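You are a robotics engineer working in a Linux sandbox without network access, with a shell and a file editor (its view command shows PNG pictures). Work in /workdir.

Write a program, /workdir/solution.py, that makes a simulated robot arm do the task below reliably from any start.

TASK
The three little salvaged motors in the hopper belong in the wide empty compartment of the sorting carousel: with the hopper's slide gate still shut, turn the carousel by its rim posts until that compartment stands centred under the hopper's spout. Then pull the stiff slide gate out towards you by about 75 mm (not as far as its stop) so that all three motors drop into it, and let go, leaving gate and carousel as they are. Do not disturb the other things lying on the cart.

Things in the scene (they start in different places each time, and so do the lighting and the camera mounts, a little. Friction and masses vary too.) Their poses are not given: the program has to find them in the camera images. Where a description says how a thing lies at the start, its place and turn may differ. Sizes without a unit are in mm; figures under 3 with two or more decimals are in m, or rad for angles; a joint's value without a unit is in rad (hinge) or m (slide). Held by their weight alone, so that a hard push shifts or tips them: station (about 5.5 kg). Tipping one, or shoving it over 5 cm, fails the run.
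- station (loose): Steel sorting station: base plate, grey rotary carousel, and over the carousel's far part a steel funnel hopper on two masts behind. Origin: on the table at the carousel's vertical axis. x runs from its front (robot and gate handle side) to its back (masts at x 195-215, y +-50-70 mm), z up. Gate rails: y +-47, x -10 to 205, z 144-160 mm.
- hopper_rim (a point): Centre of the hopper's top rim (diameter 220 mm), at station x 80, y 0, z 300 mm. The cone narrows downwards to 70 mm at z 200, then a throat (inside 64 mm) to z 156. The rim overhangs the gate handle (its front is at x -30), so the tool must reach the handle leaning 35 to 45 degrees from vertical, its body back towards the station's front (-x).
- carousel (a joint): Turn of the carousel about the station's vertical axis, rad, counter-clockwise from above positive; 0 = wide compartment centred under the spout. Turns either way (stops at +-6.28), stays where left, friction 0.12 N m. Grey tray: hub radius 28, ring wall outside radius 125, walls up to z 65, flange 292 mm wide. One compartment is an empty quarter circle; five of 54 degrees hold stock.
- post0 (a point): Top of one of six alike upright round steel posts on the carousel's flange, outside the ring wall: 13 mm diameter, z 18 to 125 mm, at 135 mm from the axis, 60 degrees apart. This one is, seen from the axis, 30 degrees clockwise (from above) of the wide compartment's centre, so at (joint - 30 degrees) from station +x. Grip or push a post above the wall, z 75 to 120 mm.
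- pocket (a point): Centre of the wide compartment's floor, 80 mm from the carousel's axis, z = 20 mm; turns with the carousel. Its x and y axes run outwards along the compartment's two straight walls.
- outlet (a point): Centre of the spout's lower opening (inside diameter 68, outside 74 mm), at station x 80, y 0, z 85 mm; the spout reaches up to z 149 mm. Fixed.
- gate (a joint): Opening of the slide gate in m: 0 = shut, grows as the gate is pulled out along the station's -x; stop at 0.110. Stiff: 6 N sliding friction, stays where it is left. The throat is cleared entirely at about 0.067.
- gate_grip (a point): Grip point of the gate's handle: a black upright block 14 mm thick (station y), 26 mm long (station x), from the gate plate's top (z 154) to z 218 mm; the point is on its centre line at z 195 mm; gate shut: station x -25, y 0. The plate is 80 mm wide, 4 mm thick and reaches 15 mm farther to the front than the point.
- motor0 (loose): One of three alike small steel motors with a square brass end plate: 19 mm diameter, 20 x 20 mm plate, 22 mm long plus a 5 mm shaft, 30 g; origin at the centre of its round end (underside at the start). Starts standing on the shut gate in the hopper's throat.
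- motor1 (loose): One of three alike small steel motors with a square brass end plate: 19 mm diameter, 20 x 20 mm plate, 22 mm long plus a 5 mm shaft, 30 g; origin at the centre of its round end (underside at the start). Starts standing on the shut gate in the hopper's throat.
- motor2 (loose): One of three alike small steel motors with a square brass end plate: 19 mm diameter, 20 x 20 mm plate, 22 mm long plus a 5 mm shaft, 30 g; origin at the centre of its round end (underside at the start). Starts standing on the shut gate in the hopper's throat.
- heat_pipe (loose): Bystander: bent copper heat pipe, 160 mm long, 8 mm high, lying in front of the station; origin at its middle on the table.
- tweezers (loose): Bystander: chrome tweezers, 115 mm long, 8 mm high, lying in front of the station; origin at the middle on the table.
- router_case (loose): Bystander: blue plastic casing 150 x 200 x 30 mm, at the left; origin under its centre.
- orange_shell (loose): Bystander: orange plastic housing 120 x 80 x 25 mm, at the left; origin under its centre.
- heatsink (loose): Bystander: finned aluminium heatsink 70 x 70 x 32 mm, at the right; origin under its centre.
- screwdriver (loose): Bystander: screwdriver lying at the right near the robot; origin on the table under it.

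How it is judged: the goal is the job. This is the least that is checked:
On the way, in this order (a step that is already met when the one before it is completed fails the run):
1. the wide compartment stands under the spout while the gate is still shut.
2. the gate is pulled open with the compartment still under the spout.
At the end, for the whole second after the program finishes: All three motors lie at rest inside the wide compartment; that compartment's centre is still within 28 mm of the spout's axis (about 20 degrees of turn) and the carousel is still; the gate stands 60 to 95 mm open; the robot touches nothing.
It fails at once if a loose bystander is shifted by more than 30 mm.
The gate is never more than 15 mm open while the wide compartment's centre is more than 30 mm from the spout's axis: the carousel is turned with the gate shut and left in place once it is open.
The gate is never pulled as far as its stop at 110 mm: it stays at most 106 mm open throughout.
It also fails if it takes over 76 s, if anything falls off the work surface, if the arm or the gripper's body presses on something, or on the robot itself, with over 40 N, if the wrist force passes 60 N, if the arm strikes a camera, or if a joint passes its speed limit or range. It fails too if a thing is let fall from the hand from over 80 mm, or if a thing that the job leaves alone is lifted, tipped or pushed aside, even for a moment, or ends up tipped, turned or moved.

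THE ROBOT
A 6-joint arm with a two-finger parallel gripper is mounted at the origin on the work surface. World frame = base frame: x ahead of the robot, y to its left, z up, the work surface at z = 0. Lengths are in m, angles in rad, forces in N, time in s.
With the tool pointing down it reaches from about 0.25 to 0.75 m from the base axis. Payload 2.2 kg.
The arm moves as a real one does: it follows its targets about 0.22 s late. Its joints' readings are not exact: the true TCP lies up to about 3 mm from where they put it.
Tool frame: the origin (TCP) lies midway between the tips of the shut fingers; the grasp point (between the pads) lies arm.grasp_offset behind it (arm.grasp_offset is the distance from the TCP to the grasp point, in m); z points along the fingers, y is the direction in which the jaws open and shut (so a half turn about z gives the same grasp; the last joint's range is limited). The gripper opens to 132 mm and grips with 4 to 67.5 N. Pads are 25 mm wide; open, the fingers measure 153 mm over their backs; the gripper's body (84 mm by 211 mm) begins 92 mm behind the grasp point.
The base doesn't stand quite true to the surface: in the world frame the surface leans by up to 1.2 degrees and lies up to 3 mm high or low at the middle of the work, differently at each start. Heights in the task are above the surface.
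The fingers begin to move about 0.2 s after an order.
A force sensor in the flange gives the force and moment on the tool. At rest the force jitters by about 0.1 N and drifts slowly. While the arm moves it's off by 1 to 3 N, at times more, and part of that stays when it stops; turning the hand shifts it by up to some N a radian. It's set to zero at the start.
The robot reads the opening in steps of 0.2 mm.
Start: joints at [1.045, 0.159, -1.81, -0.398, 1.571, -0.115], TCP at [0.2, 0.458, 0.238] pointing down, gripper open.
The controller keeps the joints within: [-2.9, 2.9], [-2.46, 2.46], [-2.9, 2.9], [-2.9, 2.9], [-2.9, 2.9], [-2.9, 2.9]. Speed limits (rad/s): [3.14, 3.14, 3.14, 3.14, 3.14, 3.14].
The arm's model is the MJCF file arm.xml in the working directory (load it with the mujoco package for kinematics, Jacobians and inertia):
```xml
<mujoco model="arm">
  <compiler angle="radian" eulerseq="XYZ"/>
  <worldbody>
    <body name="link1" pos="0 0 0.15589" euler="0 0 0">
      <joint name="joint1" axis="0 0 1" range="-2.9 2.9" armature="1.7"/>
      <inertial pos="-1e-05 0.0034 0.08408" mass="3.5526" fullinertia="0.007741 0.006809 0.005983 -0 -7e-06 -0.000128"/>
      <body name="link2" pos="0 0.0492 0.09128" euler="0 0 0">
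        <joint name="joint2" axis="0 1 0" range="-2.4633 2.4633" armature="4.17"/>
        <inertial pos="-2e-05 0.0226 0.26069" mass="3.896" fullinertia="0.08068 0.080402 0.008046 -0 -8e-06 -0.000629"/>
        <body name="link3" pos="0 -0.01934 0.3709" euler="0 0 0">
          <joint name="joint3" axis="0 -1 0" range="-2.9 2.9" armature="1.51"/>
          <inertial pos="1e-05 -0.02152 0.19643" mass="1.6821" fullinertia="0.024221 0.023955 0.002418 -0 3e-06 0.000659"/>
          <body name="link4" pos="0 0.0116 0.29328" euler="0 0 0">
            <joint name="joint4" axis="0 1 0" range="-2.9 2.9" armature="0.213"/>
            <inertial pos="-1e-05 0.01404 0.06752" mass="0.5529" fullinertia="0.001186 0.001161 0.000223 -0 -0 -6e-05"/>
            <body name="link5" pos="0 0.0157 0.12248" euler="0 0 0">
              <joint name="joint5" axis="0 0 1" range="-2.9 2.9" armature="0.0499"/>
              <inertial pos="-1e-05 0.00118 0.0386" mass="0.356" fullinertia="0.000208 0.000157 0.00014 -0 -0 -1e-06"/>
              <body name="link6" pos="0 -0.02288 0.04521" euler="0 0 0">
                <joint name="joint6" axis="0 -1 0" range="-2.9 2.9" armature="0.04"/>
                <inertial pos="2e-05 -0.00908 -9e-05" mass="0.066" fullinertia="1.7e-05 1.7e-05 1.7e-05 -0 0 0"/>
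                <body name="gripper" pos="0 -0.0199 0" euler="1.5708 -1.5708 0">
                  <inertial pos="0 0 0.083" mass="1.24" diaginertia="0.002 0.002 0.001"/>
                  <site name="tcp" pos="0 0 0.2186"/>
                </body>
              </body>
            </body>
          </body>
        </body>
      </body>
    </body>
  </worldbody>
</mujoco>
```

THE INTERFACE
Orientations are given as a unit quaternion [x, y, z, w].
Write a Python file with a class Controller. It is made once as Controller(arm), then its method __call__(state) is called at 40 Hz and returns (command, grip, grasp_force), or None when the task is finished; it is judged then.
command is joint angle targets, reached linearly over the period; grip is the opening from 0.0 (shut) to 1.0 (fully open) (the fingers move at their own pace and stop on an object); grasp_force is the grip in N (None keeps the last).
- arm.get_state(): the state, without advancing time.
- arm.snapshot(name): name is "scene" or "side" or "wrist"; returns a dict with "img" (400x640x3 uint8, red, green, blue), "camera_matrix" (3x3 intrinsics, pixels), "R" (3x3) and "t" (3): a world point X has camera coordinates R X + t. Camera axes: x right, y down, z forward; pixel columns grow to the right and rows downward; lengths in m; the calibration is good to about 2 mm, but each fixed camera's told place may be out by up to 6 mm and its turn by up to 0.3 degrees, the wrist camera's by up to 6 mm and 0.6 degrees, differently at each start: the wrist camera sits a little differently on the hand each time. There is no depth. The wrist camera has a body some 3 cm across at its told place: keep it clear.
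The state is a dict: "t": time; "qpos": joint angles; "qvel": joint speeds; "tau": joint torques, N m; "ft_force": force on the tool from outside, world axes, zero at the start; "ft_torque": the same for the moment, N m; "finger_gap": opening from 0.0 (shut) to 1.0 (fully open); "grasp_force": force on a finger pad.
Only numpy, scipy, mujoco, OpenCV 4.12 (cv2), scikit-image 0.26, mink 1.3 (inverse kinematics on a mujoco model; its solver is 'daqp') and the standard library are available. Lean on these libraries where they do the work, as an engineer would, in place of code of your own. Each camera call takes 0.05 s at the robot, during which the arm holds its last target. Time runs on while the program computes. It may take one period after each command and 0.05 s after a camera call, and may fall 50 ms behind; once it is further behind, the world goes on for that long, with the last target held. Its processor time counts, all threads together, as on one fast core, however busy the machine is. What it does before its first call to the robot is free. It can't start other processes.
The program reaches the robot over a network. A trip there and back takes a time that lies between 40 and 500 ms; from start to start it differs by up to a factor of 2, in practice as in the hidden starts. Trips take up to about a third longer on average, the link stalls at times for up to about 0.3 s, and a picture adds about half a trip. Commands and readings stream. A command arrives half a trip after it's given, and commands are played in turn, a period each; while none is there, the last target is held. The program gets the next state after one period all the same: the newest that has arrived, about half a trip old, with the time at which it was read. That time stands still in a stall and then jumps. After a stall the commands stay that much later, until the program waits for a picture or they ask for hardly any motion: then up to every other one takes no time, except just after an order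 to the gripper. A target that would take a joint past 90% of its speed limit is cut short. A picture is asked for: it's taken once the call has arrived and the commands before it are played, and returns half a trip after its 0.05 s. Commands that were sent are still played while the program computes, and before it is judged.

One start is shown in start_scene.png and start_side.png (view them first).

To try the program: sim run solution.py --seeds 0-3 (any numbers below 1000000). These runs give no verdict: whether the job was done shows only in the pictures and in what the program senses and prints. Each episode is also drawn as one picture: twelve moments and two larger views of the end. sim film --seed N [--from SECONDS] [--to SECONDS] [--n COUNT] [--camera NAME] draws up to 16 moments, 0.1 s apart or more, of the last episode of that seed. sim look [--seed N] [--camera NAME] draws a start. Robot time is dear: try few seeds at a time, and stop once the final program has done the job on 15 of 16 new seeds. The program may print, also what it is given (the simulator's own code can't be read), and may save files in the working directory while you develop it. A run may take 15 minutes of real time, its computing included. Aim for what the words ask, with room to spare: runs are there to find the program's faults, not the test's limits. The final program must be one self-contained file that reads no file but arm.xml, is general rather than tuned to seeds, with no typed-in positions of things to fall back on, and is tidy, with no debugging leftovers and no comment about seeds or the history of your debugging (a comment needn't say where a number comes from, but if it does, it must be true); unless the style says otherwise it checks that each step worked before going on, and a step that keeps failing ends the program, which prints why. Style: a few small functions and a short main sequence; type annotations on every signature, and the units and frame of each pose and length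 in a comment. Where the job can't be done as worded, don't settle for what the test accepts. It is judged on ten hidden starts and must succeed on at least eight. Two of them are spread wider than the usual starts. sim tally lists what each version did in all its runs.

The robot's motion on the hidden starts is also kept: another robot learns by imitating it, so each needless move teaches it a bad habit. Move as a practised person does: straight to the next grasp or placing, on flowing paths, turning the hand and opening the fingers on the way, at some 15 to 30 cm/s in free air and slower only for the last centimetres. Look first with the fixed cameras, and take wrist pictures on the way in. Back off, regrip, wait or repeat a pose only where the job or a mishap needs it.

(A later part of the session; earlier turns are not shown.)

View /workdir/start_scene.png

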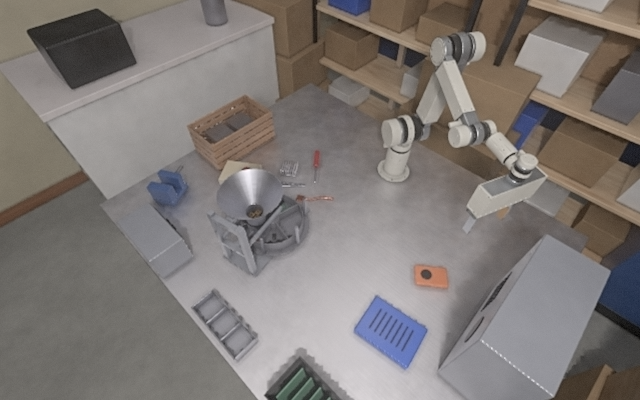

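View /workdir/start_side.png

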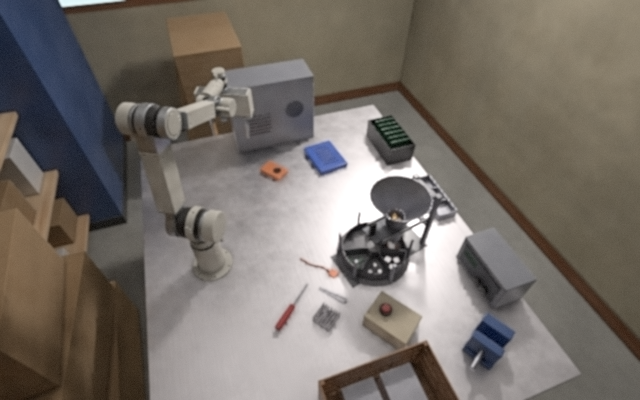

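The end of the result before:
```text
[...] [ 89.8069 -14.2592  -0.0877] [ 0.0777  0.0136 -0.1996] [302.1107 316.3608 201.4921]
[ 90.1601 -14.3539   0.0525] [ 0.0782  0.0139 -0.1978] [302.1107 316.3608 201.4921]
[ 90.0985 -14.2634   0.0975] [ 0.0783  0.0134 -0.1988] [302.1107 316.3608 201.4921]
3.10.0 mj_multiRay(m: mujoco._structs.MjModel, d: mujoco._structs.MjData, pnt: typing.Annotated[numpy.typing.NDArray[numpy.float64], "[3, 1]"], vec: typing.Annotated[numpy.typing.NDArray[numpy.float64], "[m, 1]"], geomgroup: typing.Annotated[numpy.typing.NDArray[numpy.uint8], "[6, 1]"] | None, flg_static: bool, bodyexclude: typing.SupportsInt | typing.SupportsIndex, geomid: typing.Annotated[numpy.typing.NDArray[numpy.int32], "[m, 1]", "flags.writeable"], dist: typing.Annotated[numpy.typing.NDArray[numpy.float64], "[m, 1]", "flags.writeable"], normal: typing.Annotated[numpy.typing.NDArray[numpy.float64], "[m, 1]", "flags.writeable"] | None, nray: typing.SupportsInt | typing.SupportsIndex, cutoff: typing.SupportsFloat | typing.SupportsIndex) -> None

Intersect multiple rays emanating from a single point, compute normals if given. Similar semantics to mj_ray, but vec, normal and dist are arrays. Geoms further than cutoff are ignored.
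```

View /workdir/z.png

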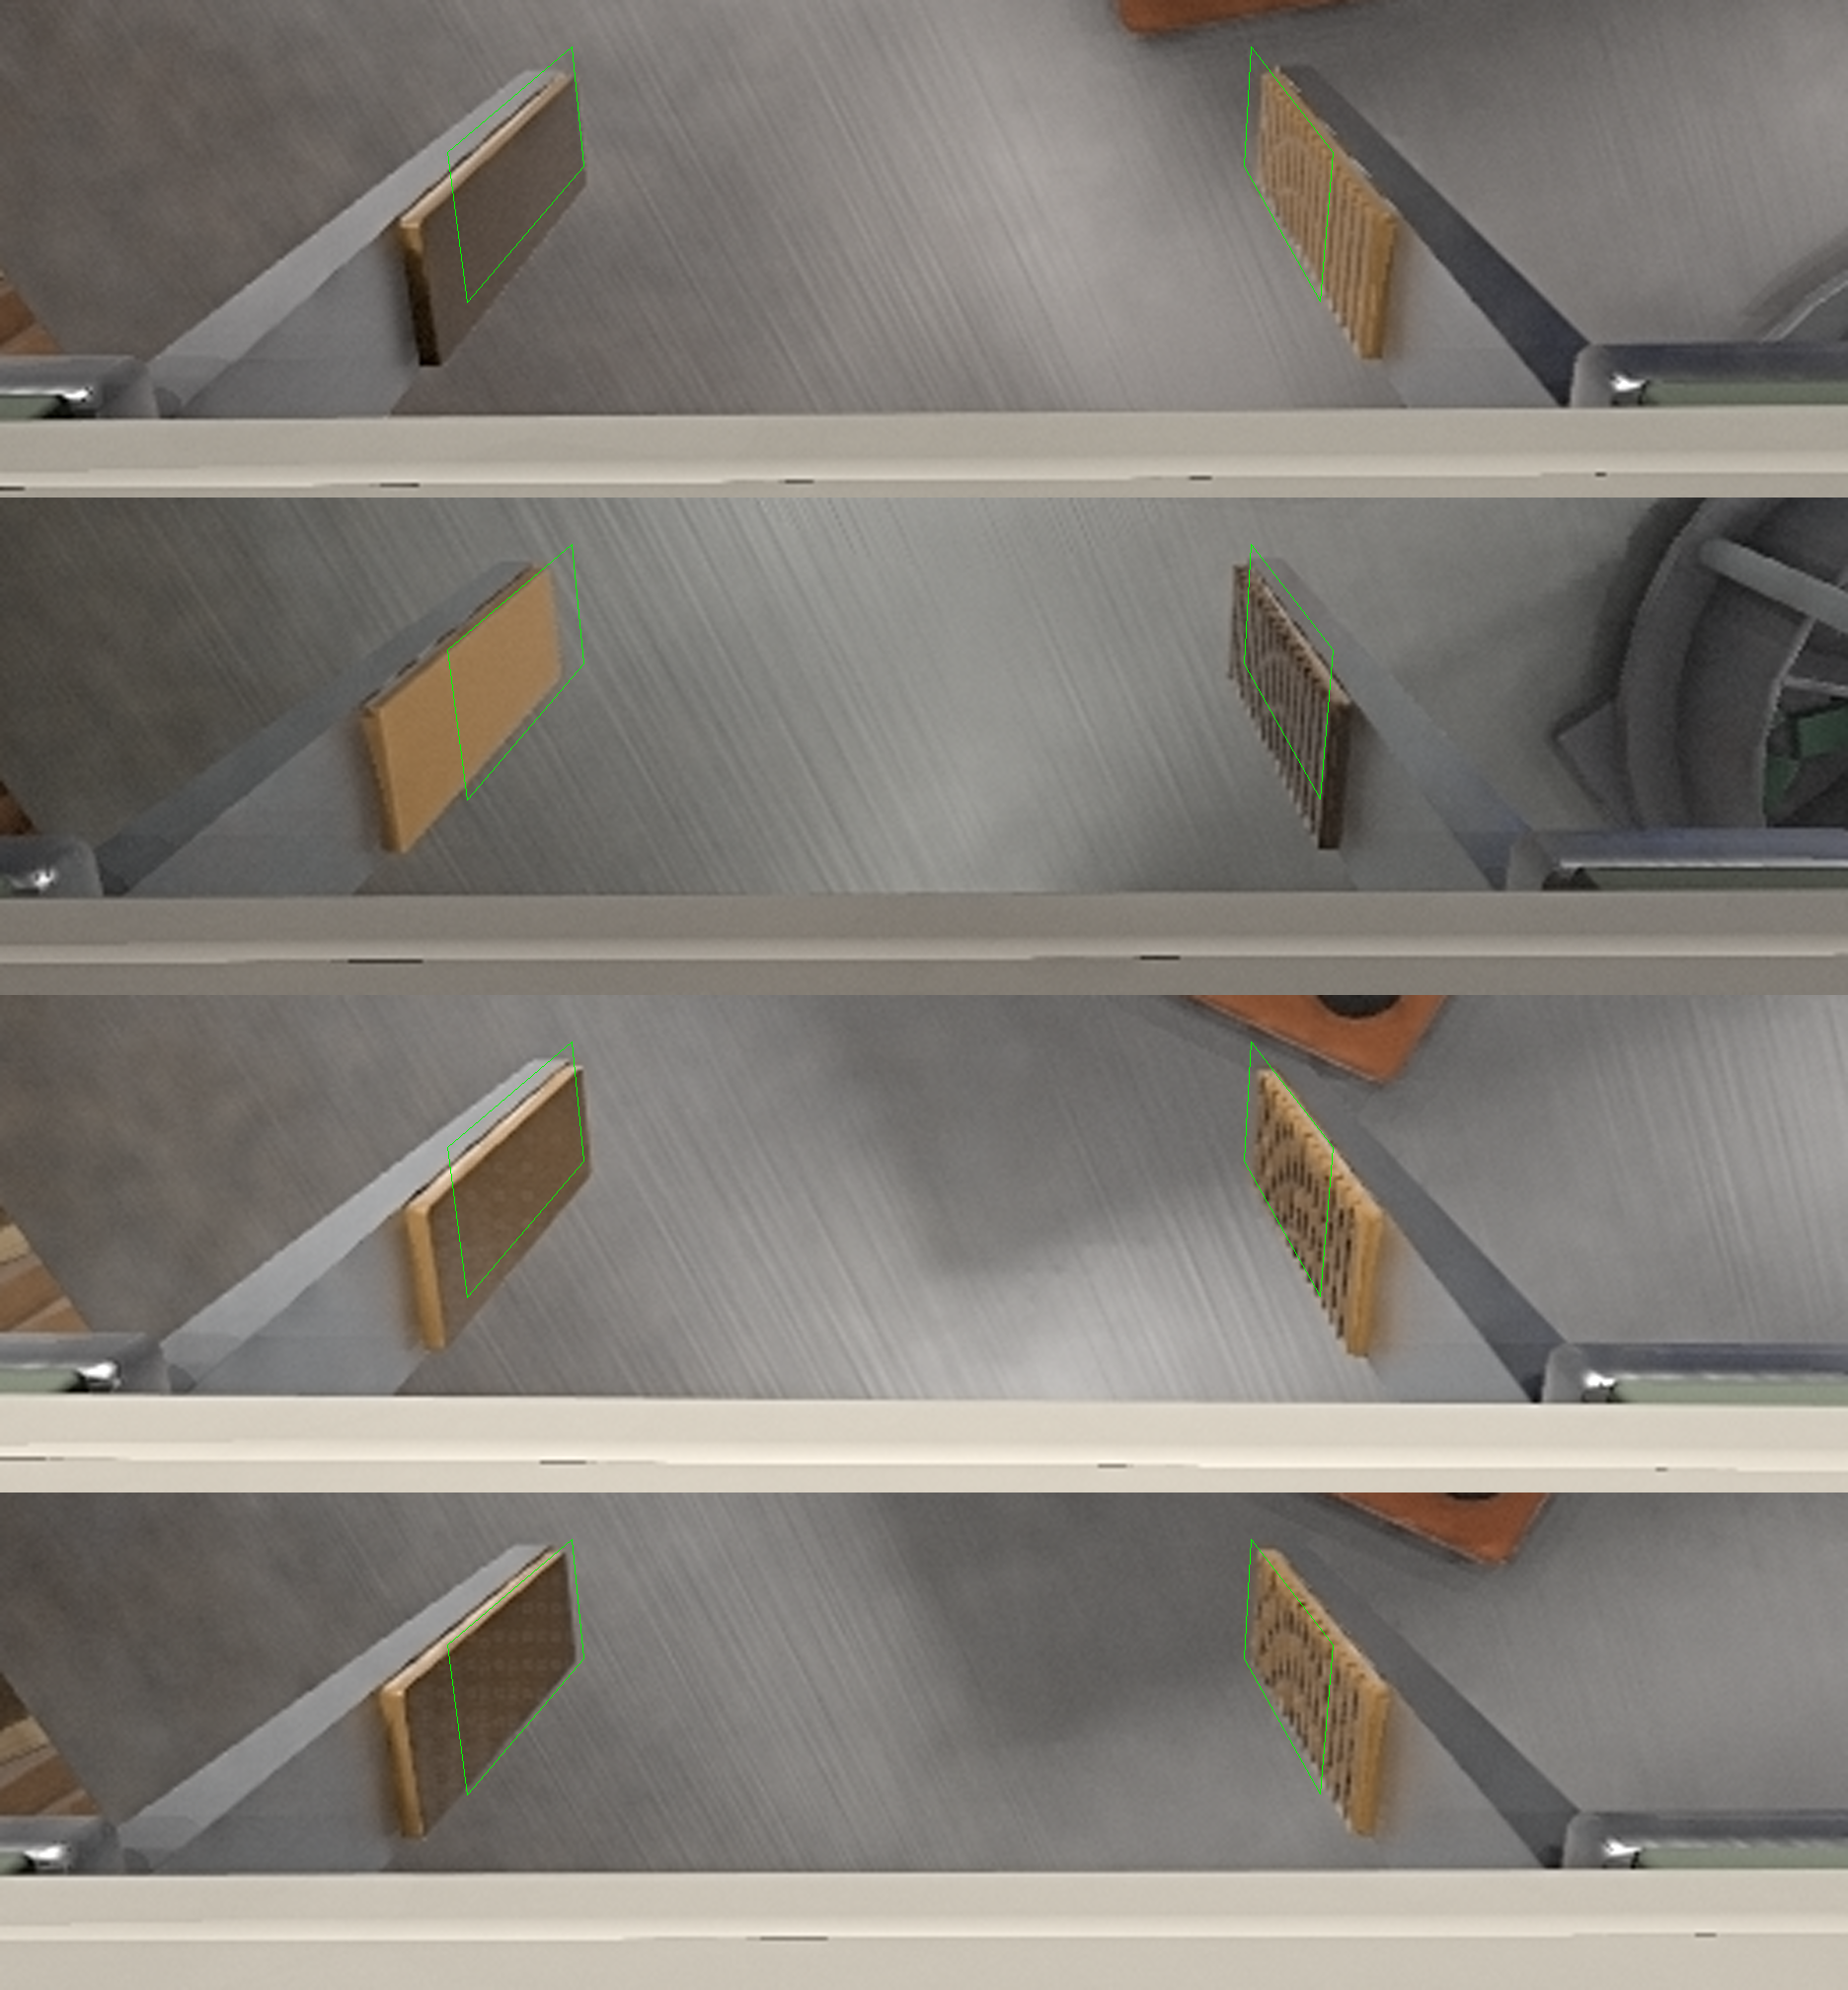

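```bash
cd /workdir; cat > head.py <<'E'
"""Turn the sorting carousel's wide compartment under the spout, then pull the hopper's gate.

Lengths are in m, angles in rad, forces in N. A pose is a 4x4 matrix that takes a thing's own
coordinates to the frame named beside it. Frames: world (robot base), station (origin on the table
at the carousel's axis, x to the back, z up), tool (origin at the TCP, z along the fingers).
"""
from __future__ import annotations

from collections.abc import Callable, Generator
from dataclasses import dataclass, replace
from typing import Any

import cv2
import mink
import mujoco
import numpy as np
from scipy.interpolate import CubicSpline, make_interp_spline
from scipy.optimize import least_squares
from scipy.spatial.transform import Rotation

Array = np.ndarray
E
cat > vis.py <<'E'

# The station: m, station frame, carousel at turn 0 and gate shut.
HOPPER = np.array([0.080, 0.0, 0.300])  # centre of the hopper's rim
HOPPER_RADIUS = 0.110
POST_CIRCLE, POST_RADIUS, POST_TOP = 0.135, 0.0065, 0.125
POST_ANGLES = np.radians(np.arange(-30, 300, 60))
WALL_ANGLES = np.radians(np.arange(45, 316, 54))
WALL_TOP, WALL_HALF = 0.065, 0.0015
HANDLE = np.array([-0.025, 0.0, 0.195])  # grip point of the gate
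MAX_GAP = 0.132  # m between the open pads

# Places in an estimate of the station: world position (m), lean about world x and y and yaw (rad),
# the carousel's turn (rad) and the gate's opening (m).
YAW, TURN, GATE = 5, 6, 7
# What an edge moves with.
FRAME, CAROUSEL, SLIDE = 0, 1, 2


def pose(position: Any = (0, 0, 0), angles: Any = (0, 0, 0)) -> Array:
    """Pose from a position (m) and turns about the fixed x, y and z axes (rad)."""
    matrix = np.eye(4)
    matrix[:3, :3] = Rotation.from_euler("xyz", angles).as_matrix()
    matrix[:3, 3] = position
    return matrix


def apply(matrix: Array, points: Array) -> Array:
    return points @ matrix[:3, :3].T + matrix[:3, 3]


def unit(vectors: Array) -> Array:
    return vectors / (np.linalg.norm(vectors, axis=-1, keepdims=True) + 1e-12)


def wrap(angle: Any) -> Any:
    return (angle + np.pi) % (2 * np.pi) - np.pi


def polar(radius: float, angle: float, z: float) -> Array:
    return np.array([radius * np.cos(angle), radius * np.sin(angle), z])


def station_pose(estimate: Array) -> Array:
    """Pose of the station in the world."""
    return pose(estimate[:3], (*estimate[3:5], 0)) @ pose(angles=(0, 0, estimate[YAW]))


# ---------------------------------------------------------------- edge models
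# An edge model has one row per sample: point (3, m), direction (3), signed radius (m; not zero for
# the outline of a round bar about that point), and the part it moves with.

def line(start: Any, end: Any, part: int = FRAME, radius: float = 0.0, step: float = 0.006) -> Array:
    start, span = np.array(start), np.subtract(end, start)
    count = max(2, round(np.linalg.norm(span) / step))
    points = start + np.outer((np.arange(count) + 0.5) / count, span)
    return np.c_[points, np.tile([*unit(span), radius, part], (count, 1))]


def circle(centre: Any, radius: float, step: float = 0.008) -> Array:
    angle = np.linspace(0, 2 * np.pi, round(2 * np.pi * radius / step), endpoint=False)
    cos, sin, zero = np.cos(angle), np.sin(angle), np.zeros_like(angle)
    return np.c_[centre + radius * np.c_[cos, sin, zero], -sin, cos, zero, zero, zero + FRAME]


def station_edges() -> Array:
    """The station's edges, m in the station frame."""
    edges = [circle(HOPPER, HOPPER_RADIUS), circle((0, 0, WALL_TOP), 0.125),
             circle((0, 0, WALL_TOP), 0.122), circle((0, 0, WALL_TOP), 0.028),
             circle((0, 0, 0.018), 0.146),
             line((-0.040, -0.040, 0.154), (-0.040, 0.040, 0.154), SLIDE, step=0.004)]
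    for side in (-1, 1):
        edges += [line((x, side * y, 0.02), (x, side * y, 0.24), step=0.012)
                  for x in (0.195, 0.215) for y in (0.050, 0.070)]
        edges += [line((-0.010, side * y, 0.160), (0.190, side * y, 0.160)) for y in (0.041, 0.053)]
        edges += [line((-0.040, side * 0.040, 0.154), (-0.012, side * 0.040, 0.154), SLIDE),
                  line((-0.038, side * 0.007, 0.218), (-0.012, side * 0.007, 0.218), SLIDE),
                  line((-0.038, side * 0.007, 0.160), (-0.038, side * 0.007, 0.218), SLIDE),
                  line((-0.025 + side * 0.013, -0.007, 0.218), (-0.025 + side * 0.013, 0.007, 0.218), SLIDE)]
        edges += [line(polar(POST_CIRCLE, a, 0.040), polar(POST_CIRCLE, a, POST_TOP), CAROUSEL,
                       side * POST_RADIUS, step=0.008) for a in POST_ANGLES]
        for angle in WALL_ANGLES:
            face = polar(side * WALL_HALF, angle + np.pi / 2, WALL_TOP)
            edges.append(line(face + polar(0.032, angle, 0), face + polar(0.120, angle, 0), CAROUSEL))
    return np.vstack(edges)


def station_solids() -> mujoco.MjModel:
    """The parts of the station that hide others, m in the station frame."""
    cone = np.vstack([circle(HOPPER, HOPPER_RADIUS, 0.03), circle((0.08, 0, 0.2), 0.035, 0.02)])[:, :3]
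    return mujoco.MjModel.from_xml_string(f"""
    <mujoco>
      <asset><mesh name="cone" vertex="{' '.join(map(str, cone.ravel()))}"/></asset>
      <worldbody>
        <geom type="mesh" mesh="cone"/>
        <geom type="cylinder" size=".036" fromto=".08 0 .085 .08 0 .2"/>
        <geom type="cylinder" size=".125" fromto="0 0 0 0 0 .0645"/>
        <geom type="box" pos=".0975 .047 .152" size=".1075 .006 .008"/>
        <geom type="box" pos=".0975 -.047 .152" size=".1075 .006 .008"/>
        <geom type="box" pos=".205 .06 .125" size=".01 .01 .125"/>
        <geom type="box" pos=".205 -.06 .125" size=".01 .01 .125"/>
        <body>
          <joint type="slide" axis="-1 0 0"/>
          <geom type="box" pos=".038 0 .152" size=".078 .04 .002"/>
          <geom type="box" pos="-.025 0 .186" size=".013 .007 .032"/>
        </body>
      </worldbody>
    </mujoco>""")


EDGES, SOLIDS = station_edges(), station_solids()


def articulate(edges: Array, estimate: Array) -> Array:
    """The edges with the carousel turned and the gate drawn as in the estimate."""
    edges = edges.copy()
    turning, turn = edges[:, 7] == CAROUSEL, pose(angles=(0, 0, estimate[TURN]))
    edges[turning, :3] = apply(turn, edges[turning, :3])
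    edges[turning, 3:6] = apply(turn, edges[turning, 3:6])
    edges[edges[:, 7] == SLIDE, 0] -= estimate[GATE]
    return edges


# ---------------------------------------------------------------- pictures

@dataclass
class View:
    image: Array  # log brightness of red, green and blue
    intrinsics: Array  # pixels
    extrinsics: Array  # pose of the world in the camera's frame
    free: Array  # True for pixels that the gripper does not cover

    @staticmethod
    def of(shot: dict[str, Array]) -> View:
        image = cv2.GaussianBlur(np.log(shot["img"].astype(np.float32) + 12), (0, 0), 0.7)
        extrinsics = np.vstack([np.c_[shot["R"], shot["t"]], [0, 0, 0, 1]])
        return View(image, shot["camera_matrix"], extrinsics, np.ones(image.shape[:2], bool))

    def pixels(self, points: Array) -> Array:
        """Where points (m, camera frame) appear."""
        return (points / points[..., 2:]) @ self.intrinsics[:2].T

    def project(self, edges: Array, placed: Array) -> tuple[Array, Array]:
        """Pixels and unit image normals of edges whose frame has the world pose `placed`."""
        matrix = self.extrinsics @ placed
        points, along = apply(matrix, edges[:, :3]), edges[:, 3:6] @ matrix[:3, :3].T
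        across = unit(np.cross(along, points))
        return self.pixels(points + edges[:, 6:7] * across), unit(across[:, :2])

    def sample(self, pixels: Array) -> Array:
        return cv2.remap(self.image, pixels.astype(np.float32), None, cv2.INTER_LINEAR,
                         borderMode=cv2.BORDER_REPLICATE)

    def slope(self, pixels: Array, direction: Array) -> Array:
        """Change of colour per pixel in a direction, for a 2-D array of pixels."""
        change = self.sample(pixels + 0.5 * direction) - self.sample(pixels - 0.5 * direction)
        return np.sqrt(np.einsum("ijk,ijk->ij", change, change) / 3)

    def support(self, pixels: Array, normals: Array) -> Array:
        """Near 1 where the picture has an edge with that normal, 0 on average elsewhere."""
        across, along = self.slope(pixels, normals), self.slope(pixels, normals[..., ::-1] * [1, -1])
        return (across - along) / (np.hypot(across, along) + 0.02)


def visible(view: View, edges: Array, estimate: Array) -> Array:
    """Mask of the station's edges that the view can see."""
    placed, data = station_pose(estimate), mujoco.MjData(SOLIDS)
    data.qpos[0] = estimate[GATE]
    mujoco.mj_kinematics(SOLIDS, data)
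    edges = articulate(edges, estimate)
    eye = np.linalg.inv(view.extrinsics @ placed)[:3, 3].copy()
    rays = edges[:, :3] - eye
    hit, reach = np.zeros(len(rays), np.int32), np.zeros(len(rays))
    mujoco.mj_multiRay(SOLIDS, data, eye, unit(rays).ravel(), None, True, -1, hit, reach, None, len(rays), 10.0)
    column, row = view.project(edges, placed)[0].round().astype(int).T
    height, width = view.free.shape
    inside = (column > 2) & (column < width - 3) & (row > 2) & (row < height - 3)
    inside[inside] = view.free[row[inside], column[inside]]
    return inside & ((hit < 0) | (reach > np.linalg.norm(rays, axis=1) - 0.003))


def match(view: View, pixels: Array, normals: Array, reach: float) -> tuple[Array, Array]:
    """The best picture edge within about `reach` pixels along each normal, and its weight."""
    offsets = np.arange(-2 * reach - 1, 2 * reach + 1.01, 0.25)
    slope = view.slope(pixels[:, None] + offsets[:, None] * normals[:, None], normals[:, None])
    slope = cv2.GaussianBlur(slope, (7, 1), 1.2)
    peak = (slope > np.roll(slope, 1, 1)) & (slope >= np.roll(slope, -1, 1))
    merit = peak * slope / (slope + 0.05) * np.exp(-0.5 * (offsets / reach) ** 2)
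    found = pixels + offsets[merit.argmax(1), None] * normals
    return found, view.support(found[None], normals[None])[0].clip(0) * (merit.max(1) > 0.05)


def align(views: list[View], project: Callable[[Array], list[tuple[Array, Array]]], start: Array,
          expected: Array, spread: Array, reaches: tuple[float, ...]) -> Array:
    """Parameters that lay the projected edges on the pictures' edges, given a Gaussian prior."""
    values = start
    for reach in reaches:
        drawn = project(values)
        found, weight = map(np.concatenate, zip(*(match(v, *d, reach) for v, d in zip(views, drawn))))
        normals = np.vstack([normal for _, normal in drawn])

        def misfit(trial: Array) -> Array:
            return ((np.vstack([pixels for pixels, _ in project(trial)]) - found) * normals).sum(1)

        base = misfit(values)
        jacobian = np.array([misfit(values + step) - base for step in np.diag(0.01 * spread)]).T * 100
        prior = (values - expected) / spread

        def residuals(step: Array) -> Array:
            error = base + jacobian @ step
            return np.r_[weight * error / (1 + (2 * error / reach) ** 2) ** 0.25, prior + step]

        values = values + spread * least_squares(residuals, np.zeros(len(values)), max_nfev=5).x
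    return values


def fit_station(views: list[View], edges: Array, start: Array, spread: Array, slack: float,
                reaches: tuple[float, ...]) -> tuple[Array, list[View]]:
    """Refine an estimate; each picture may shift by about `slack` pixels. Returns the shifted views too."""
    seen = [edges[visible(view, edges, start)] for view in views]

    def shifted(values: Array) -> list[View]:
        return [replace(view, intrinsics=view.intrinsics + np.outer([*shift, 0], [0, 0, 1]))
                for view, shift in zip(views, values[8:].reshape(-1, 2))]

    def project(values: Array) -> list[tuple[Array, Array]]:
        placed = station_pose(values)
        return [view.project(articulate(own, values), placed) for view, own in zip(shifted(values), seen)]

    first = np.r_[start, np.zeros(2 * len(views))]
    values = align(views, project, first, first, np.r_[spread, np.full(2 * len(views), slack)], reaches)
    return values[:8], shifted(values)


def evidence(views: list[View], edges: Array, estimate: Array) -> float:
    """Mean support that the pictures give to the visible edges at this estimate."""
    support = []
    for view in views:
        pixels, normals = view.project(articulate(edges, estimate), station_pose(estimate))
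        support.append(view.support(pixels[None], normals[None])[0][visible(view, edges, estimate)])
    support = np.concatenate(support)
    return float(support.sum() / (len(support) + 10))


def altered(estimate: Array, index: int, value: float) -> Array:
    estimate = estimate.copy()
    estimate[index] = value
    return estimate


def find_hopper(views: list[View]) -> Array:
    """Centre of the hopper's rim (m, world), searched for over the arm's reach."""
    grid = np.mgrid[0.40:0.90:0.005, -0.45:0.45:0.005].reshape(2, -1).T
    centres, rim = np.c_[grid, np.full(len(grid), HOPPER[2])], circle((0, 0, 0), HOPPER_RADIUS, 0.02)[:, :3]
    score = np.zeros(len(centres))
    for view in views:
        soft = replace(view, image=cv2.GaussianBlur(view.image, (0, 0), 1.0))
        pixels = view.pixels(apply(view.extrinsics, centres)[:, None] + rim @ view.extrinsics[:3, :3].T)
        along = unit(np.roll(pixels, 1, 1) - np.roll(pixels, -1, 1))
        support = soft.support(pixels, along[..., ::-1] * [1, -1]).mean(1)
        score += cv2.dilate(support.reshape(-1, 180), np.ones((3, 3))).ravel() + 0.3 * support
    return centres[score.argmax()]


def find_turn(views: list[View], estimate: Array) -> tuple[Array, float]:
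    """The estimate with the best turn of the carousel, and its lead over any other turn."""
    turns, edges = np.radians(np.arange(-180, 180, 1.5)), EDGES[EDGES[:, 7] == CAROUSEL]
    score = np.array([evidence(views, edges, altered(estimate, TURN, turn)) for turn in turns])
    best = turns[score.argmax()]
    return altered(estimate, TURN, best), score.max() - score[abs(wrap(turns - best)) > 0.25].max()


def find_station(views: list[View]) -> Array:
    """First estimate of the station from the fixed cameras."""
    hopper, still = find_hopper(views), EDGES[EDGES[:, 7] != CAROUSEL]
    soft = [replace(view, image=cv2.GaussianBlur(view.image, (0, 0), 1.0)) for view in views]
    yaws = np.arctan2(hopper[1], hopper[0]) + np.radians(np.arange(-60, 61, 2))
    guesses = [np.r_[hopper[:2] - polar(HOPPER[0], yaw, 0)[:2], 0, 0, 0, yaw, 0, 0] for yaw in yaws]
    estimate = max(guesses, key=lambda guess: evidence(soft, still, guess))
    spread = np.array([0.01, 0.01, 0.002, 0.008, 0.008, 0.1, 0.05, 1e-4])
    estimate, shifted = fit_station(views, still, estimate, spread, 1.5, (3, 2, 1.5, 1))
    estimate, lead = find_turn(shifted, estimate)
    find_station.lead = lead
    return fit_station(views, EDGES, estimate, spread, 1.5, (2, 1.5, 1))[0]
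E
cat > t2.py <<'E'
exec(open('head.py').read()+open('vis.py').read())
import pickle,glob,time
np.set_printoptions(precision=4,suppress=True,linewidth=150)
def draw(shot,v,e,f=3,box=None):
    im=cv2.resize(shot['img'][...,::-1],None,fx=f,fy=f,interpolation=cv2.INTER_CUBIC)
    im=(255*(im/255.)**.65).astype(np.uint8)
    px=v.project(articulate(EDGES[visible(v,EDGES,e)],e),station_pose(e))[0]
    for p in px: cv2.circle(im,tuple(((p+.5)*f).astype(int)),1,(0,0,255),-1)
    c=(px.mean(0)*f).astype(int)
    return cv2.getRectSubPix(im,box,(float(c[0]),float(c[1])))
if __name__=='__main__':
  A=[];B=[]
  for f in sorted(glob.glob('data/p1*')):
    d=pickle.load(open(f,'rb'));t=time.process_time()
    vs=[View.of(c) for c in d[:2]];e=find_station(vs);print(e,find_station.lead,evidence(vs,EDGES,e),time.process_time()-t)
    A.append(np.vstack([draw(c,v,e,3,(480,480)) for c,v in zip(d,vs)]))
    for i in(3,4,7):
        v=View.of(d[i]);t=time.process_time()
        e2,(v2,)=fit_station([v],EDGES,e,np.array([0.01, 0.01, 0.01, 0.015, 0.015, 0.05, 0.05, 1e-4]),.1,(8,6,4,3,2,1.5,1,1))
        print('  ',e2,evidence([v2],EDGES,e2),find_turn([v2],e2)[1],time.process_time()-t)
        if i!=7:B.append(draw(d[i],v2,e2,3.5,(950,950)))
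  cv2.imwrite('m.png',np.hstack(A));cv2.imwrite('z.png',np.vstack([np.hstack(B[:2]),np.hstack(B[4:6])]))
E
OMP_NUM_THREADS=1 python t2.py
```

View /workdir/m.png

View /workdir/z.png

```text
[ 0.5293  0.0242 -0.0017  0.0084  0.0013 -0.2743  1.9493 -0.    ] 0.1314300298690796 0.4387836158275604 1.01951411
   [ 0.5323  0.0233 -0.0006  0.0073 -0.0068 -0.2919  1.9529  0.    ] 0.5416767597198486 0.19593602418899536 0.31978969199999985
   [ 0.5292  0.0229 -0.0009  0.0178  0.0187 -0.2951  1.954   0.    ] 0.5477359294891357 0.13868582248687744 0.2984053149999999
   [ 0.5309  0.0219 -0.0002  0.0153  0.0101 -0.234   1.8967 -0.    ] 0.49905043840408325 0.11165720224380493 0.2985266049999997
[ 0.5509  0.1762 -0.0031 -0.0094  0.0205  0.2702  1.4983 -0.    ] 0.011452704668045044 0.31503769755363464 1.0094481390000003
   [ 0.551   0.1825 -0.0052  0.0081  0.026   0.2723  1.4731  0.    ] 0.49961262941360474 0.22267431020736694 0.30463097699999997
   [ 0.5469  0.181  -0.0056 -0.0027  0.0316  0.2483  1.5002 -0.    ] 0.5522677898406982 0.23144090175628662 0.3262576749999999
   [ 0.5458  0.1783 -0.0058 -0.0141  0.0245  0.2507  1.4947  0.    ] 0.4623519778251648 0.08914396166801453 0.31800075200000055
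[ 0.5721 -0.0369 -0.003   0.0105  0.0014 -0.2091  1.5484 -0.    ] 0.012498706579208374 0.4320039749145508 1.0741567190000003
   [ 0.5629 -0.0456 -0.0062  0.0254  0.0137 -0.1501  1.4568 -0.    ] 0.48199090361595154 0.15652590990066528 0.3133780510000008
   [ 0.5657 -0.0491 -0.0104 -0.0477  0.0299 -0.2625  1.5657  0.    ] 0.3347158432006836 0.06045016646385193 0.32034621400000063
   [ 0.5676 -0.0474 -0.0084 -0.025   0.0186 -0.1806  1.4864 -0.    ] 0.3566461205482483 0.07789766788482666 0.3101148990000002
[ 0.571  -0.0747 -0.0023 -0.0078 -0.007   0.0795  1.7261 -0.    ] 0.09837037324905396 0.41458895802497864 1.1024096529999996
   [ 0.5689 -0.0705 -0.0032  0.0216 -0.0205  0.0534  1.7548  0.    ] 0.49337050318717957 0.18626075983047485 0.33403422900000024
   [ 0.5671 -0.0695 -0.0032  0.0132 -0.0044  0.038   1.7655  0.    ] 0.5683063864707947 0.19657030701637268 0.32057733299999924
   [ 0.5678 -0.0698 -0.0022 -0.0088 -0.0075  0.0336  1.772  -0.    ] 0.551699697971344 0.13102540373802185 0.321261483999999
```

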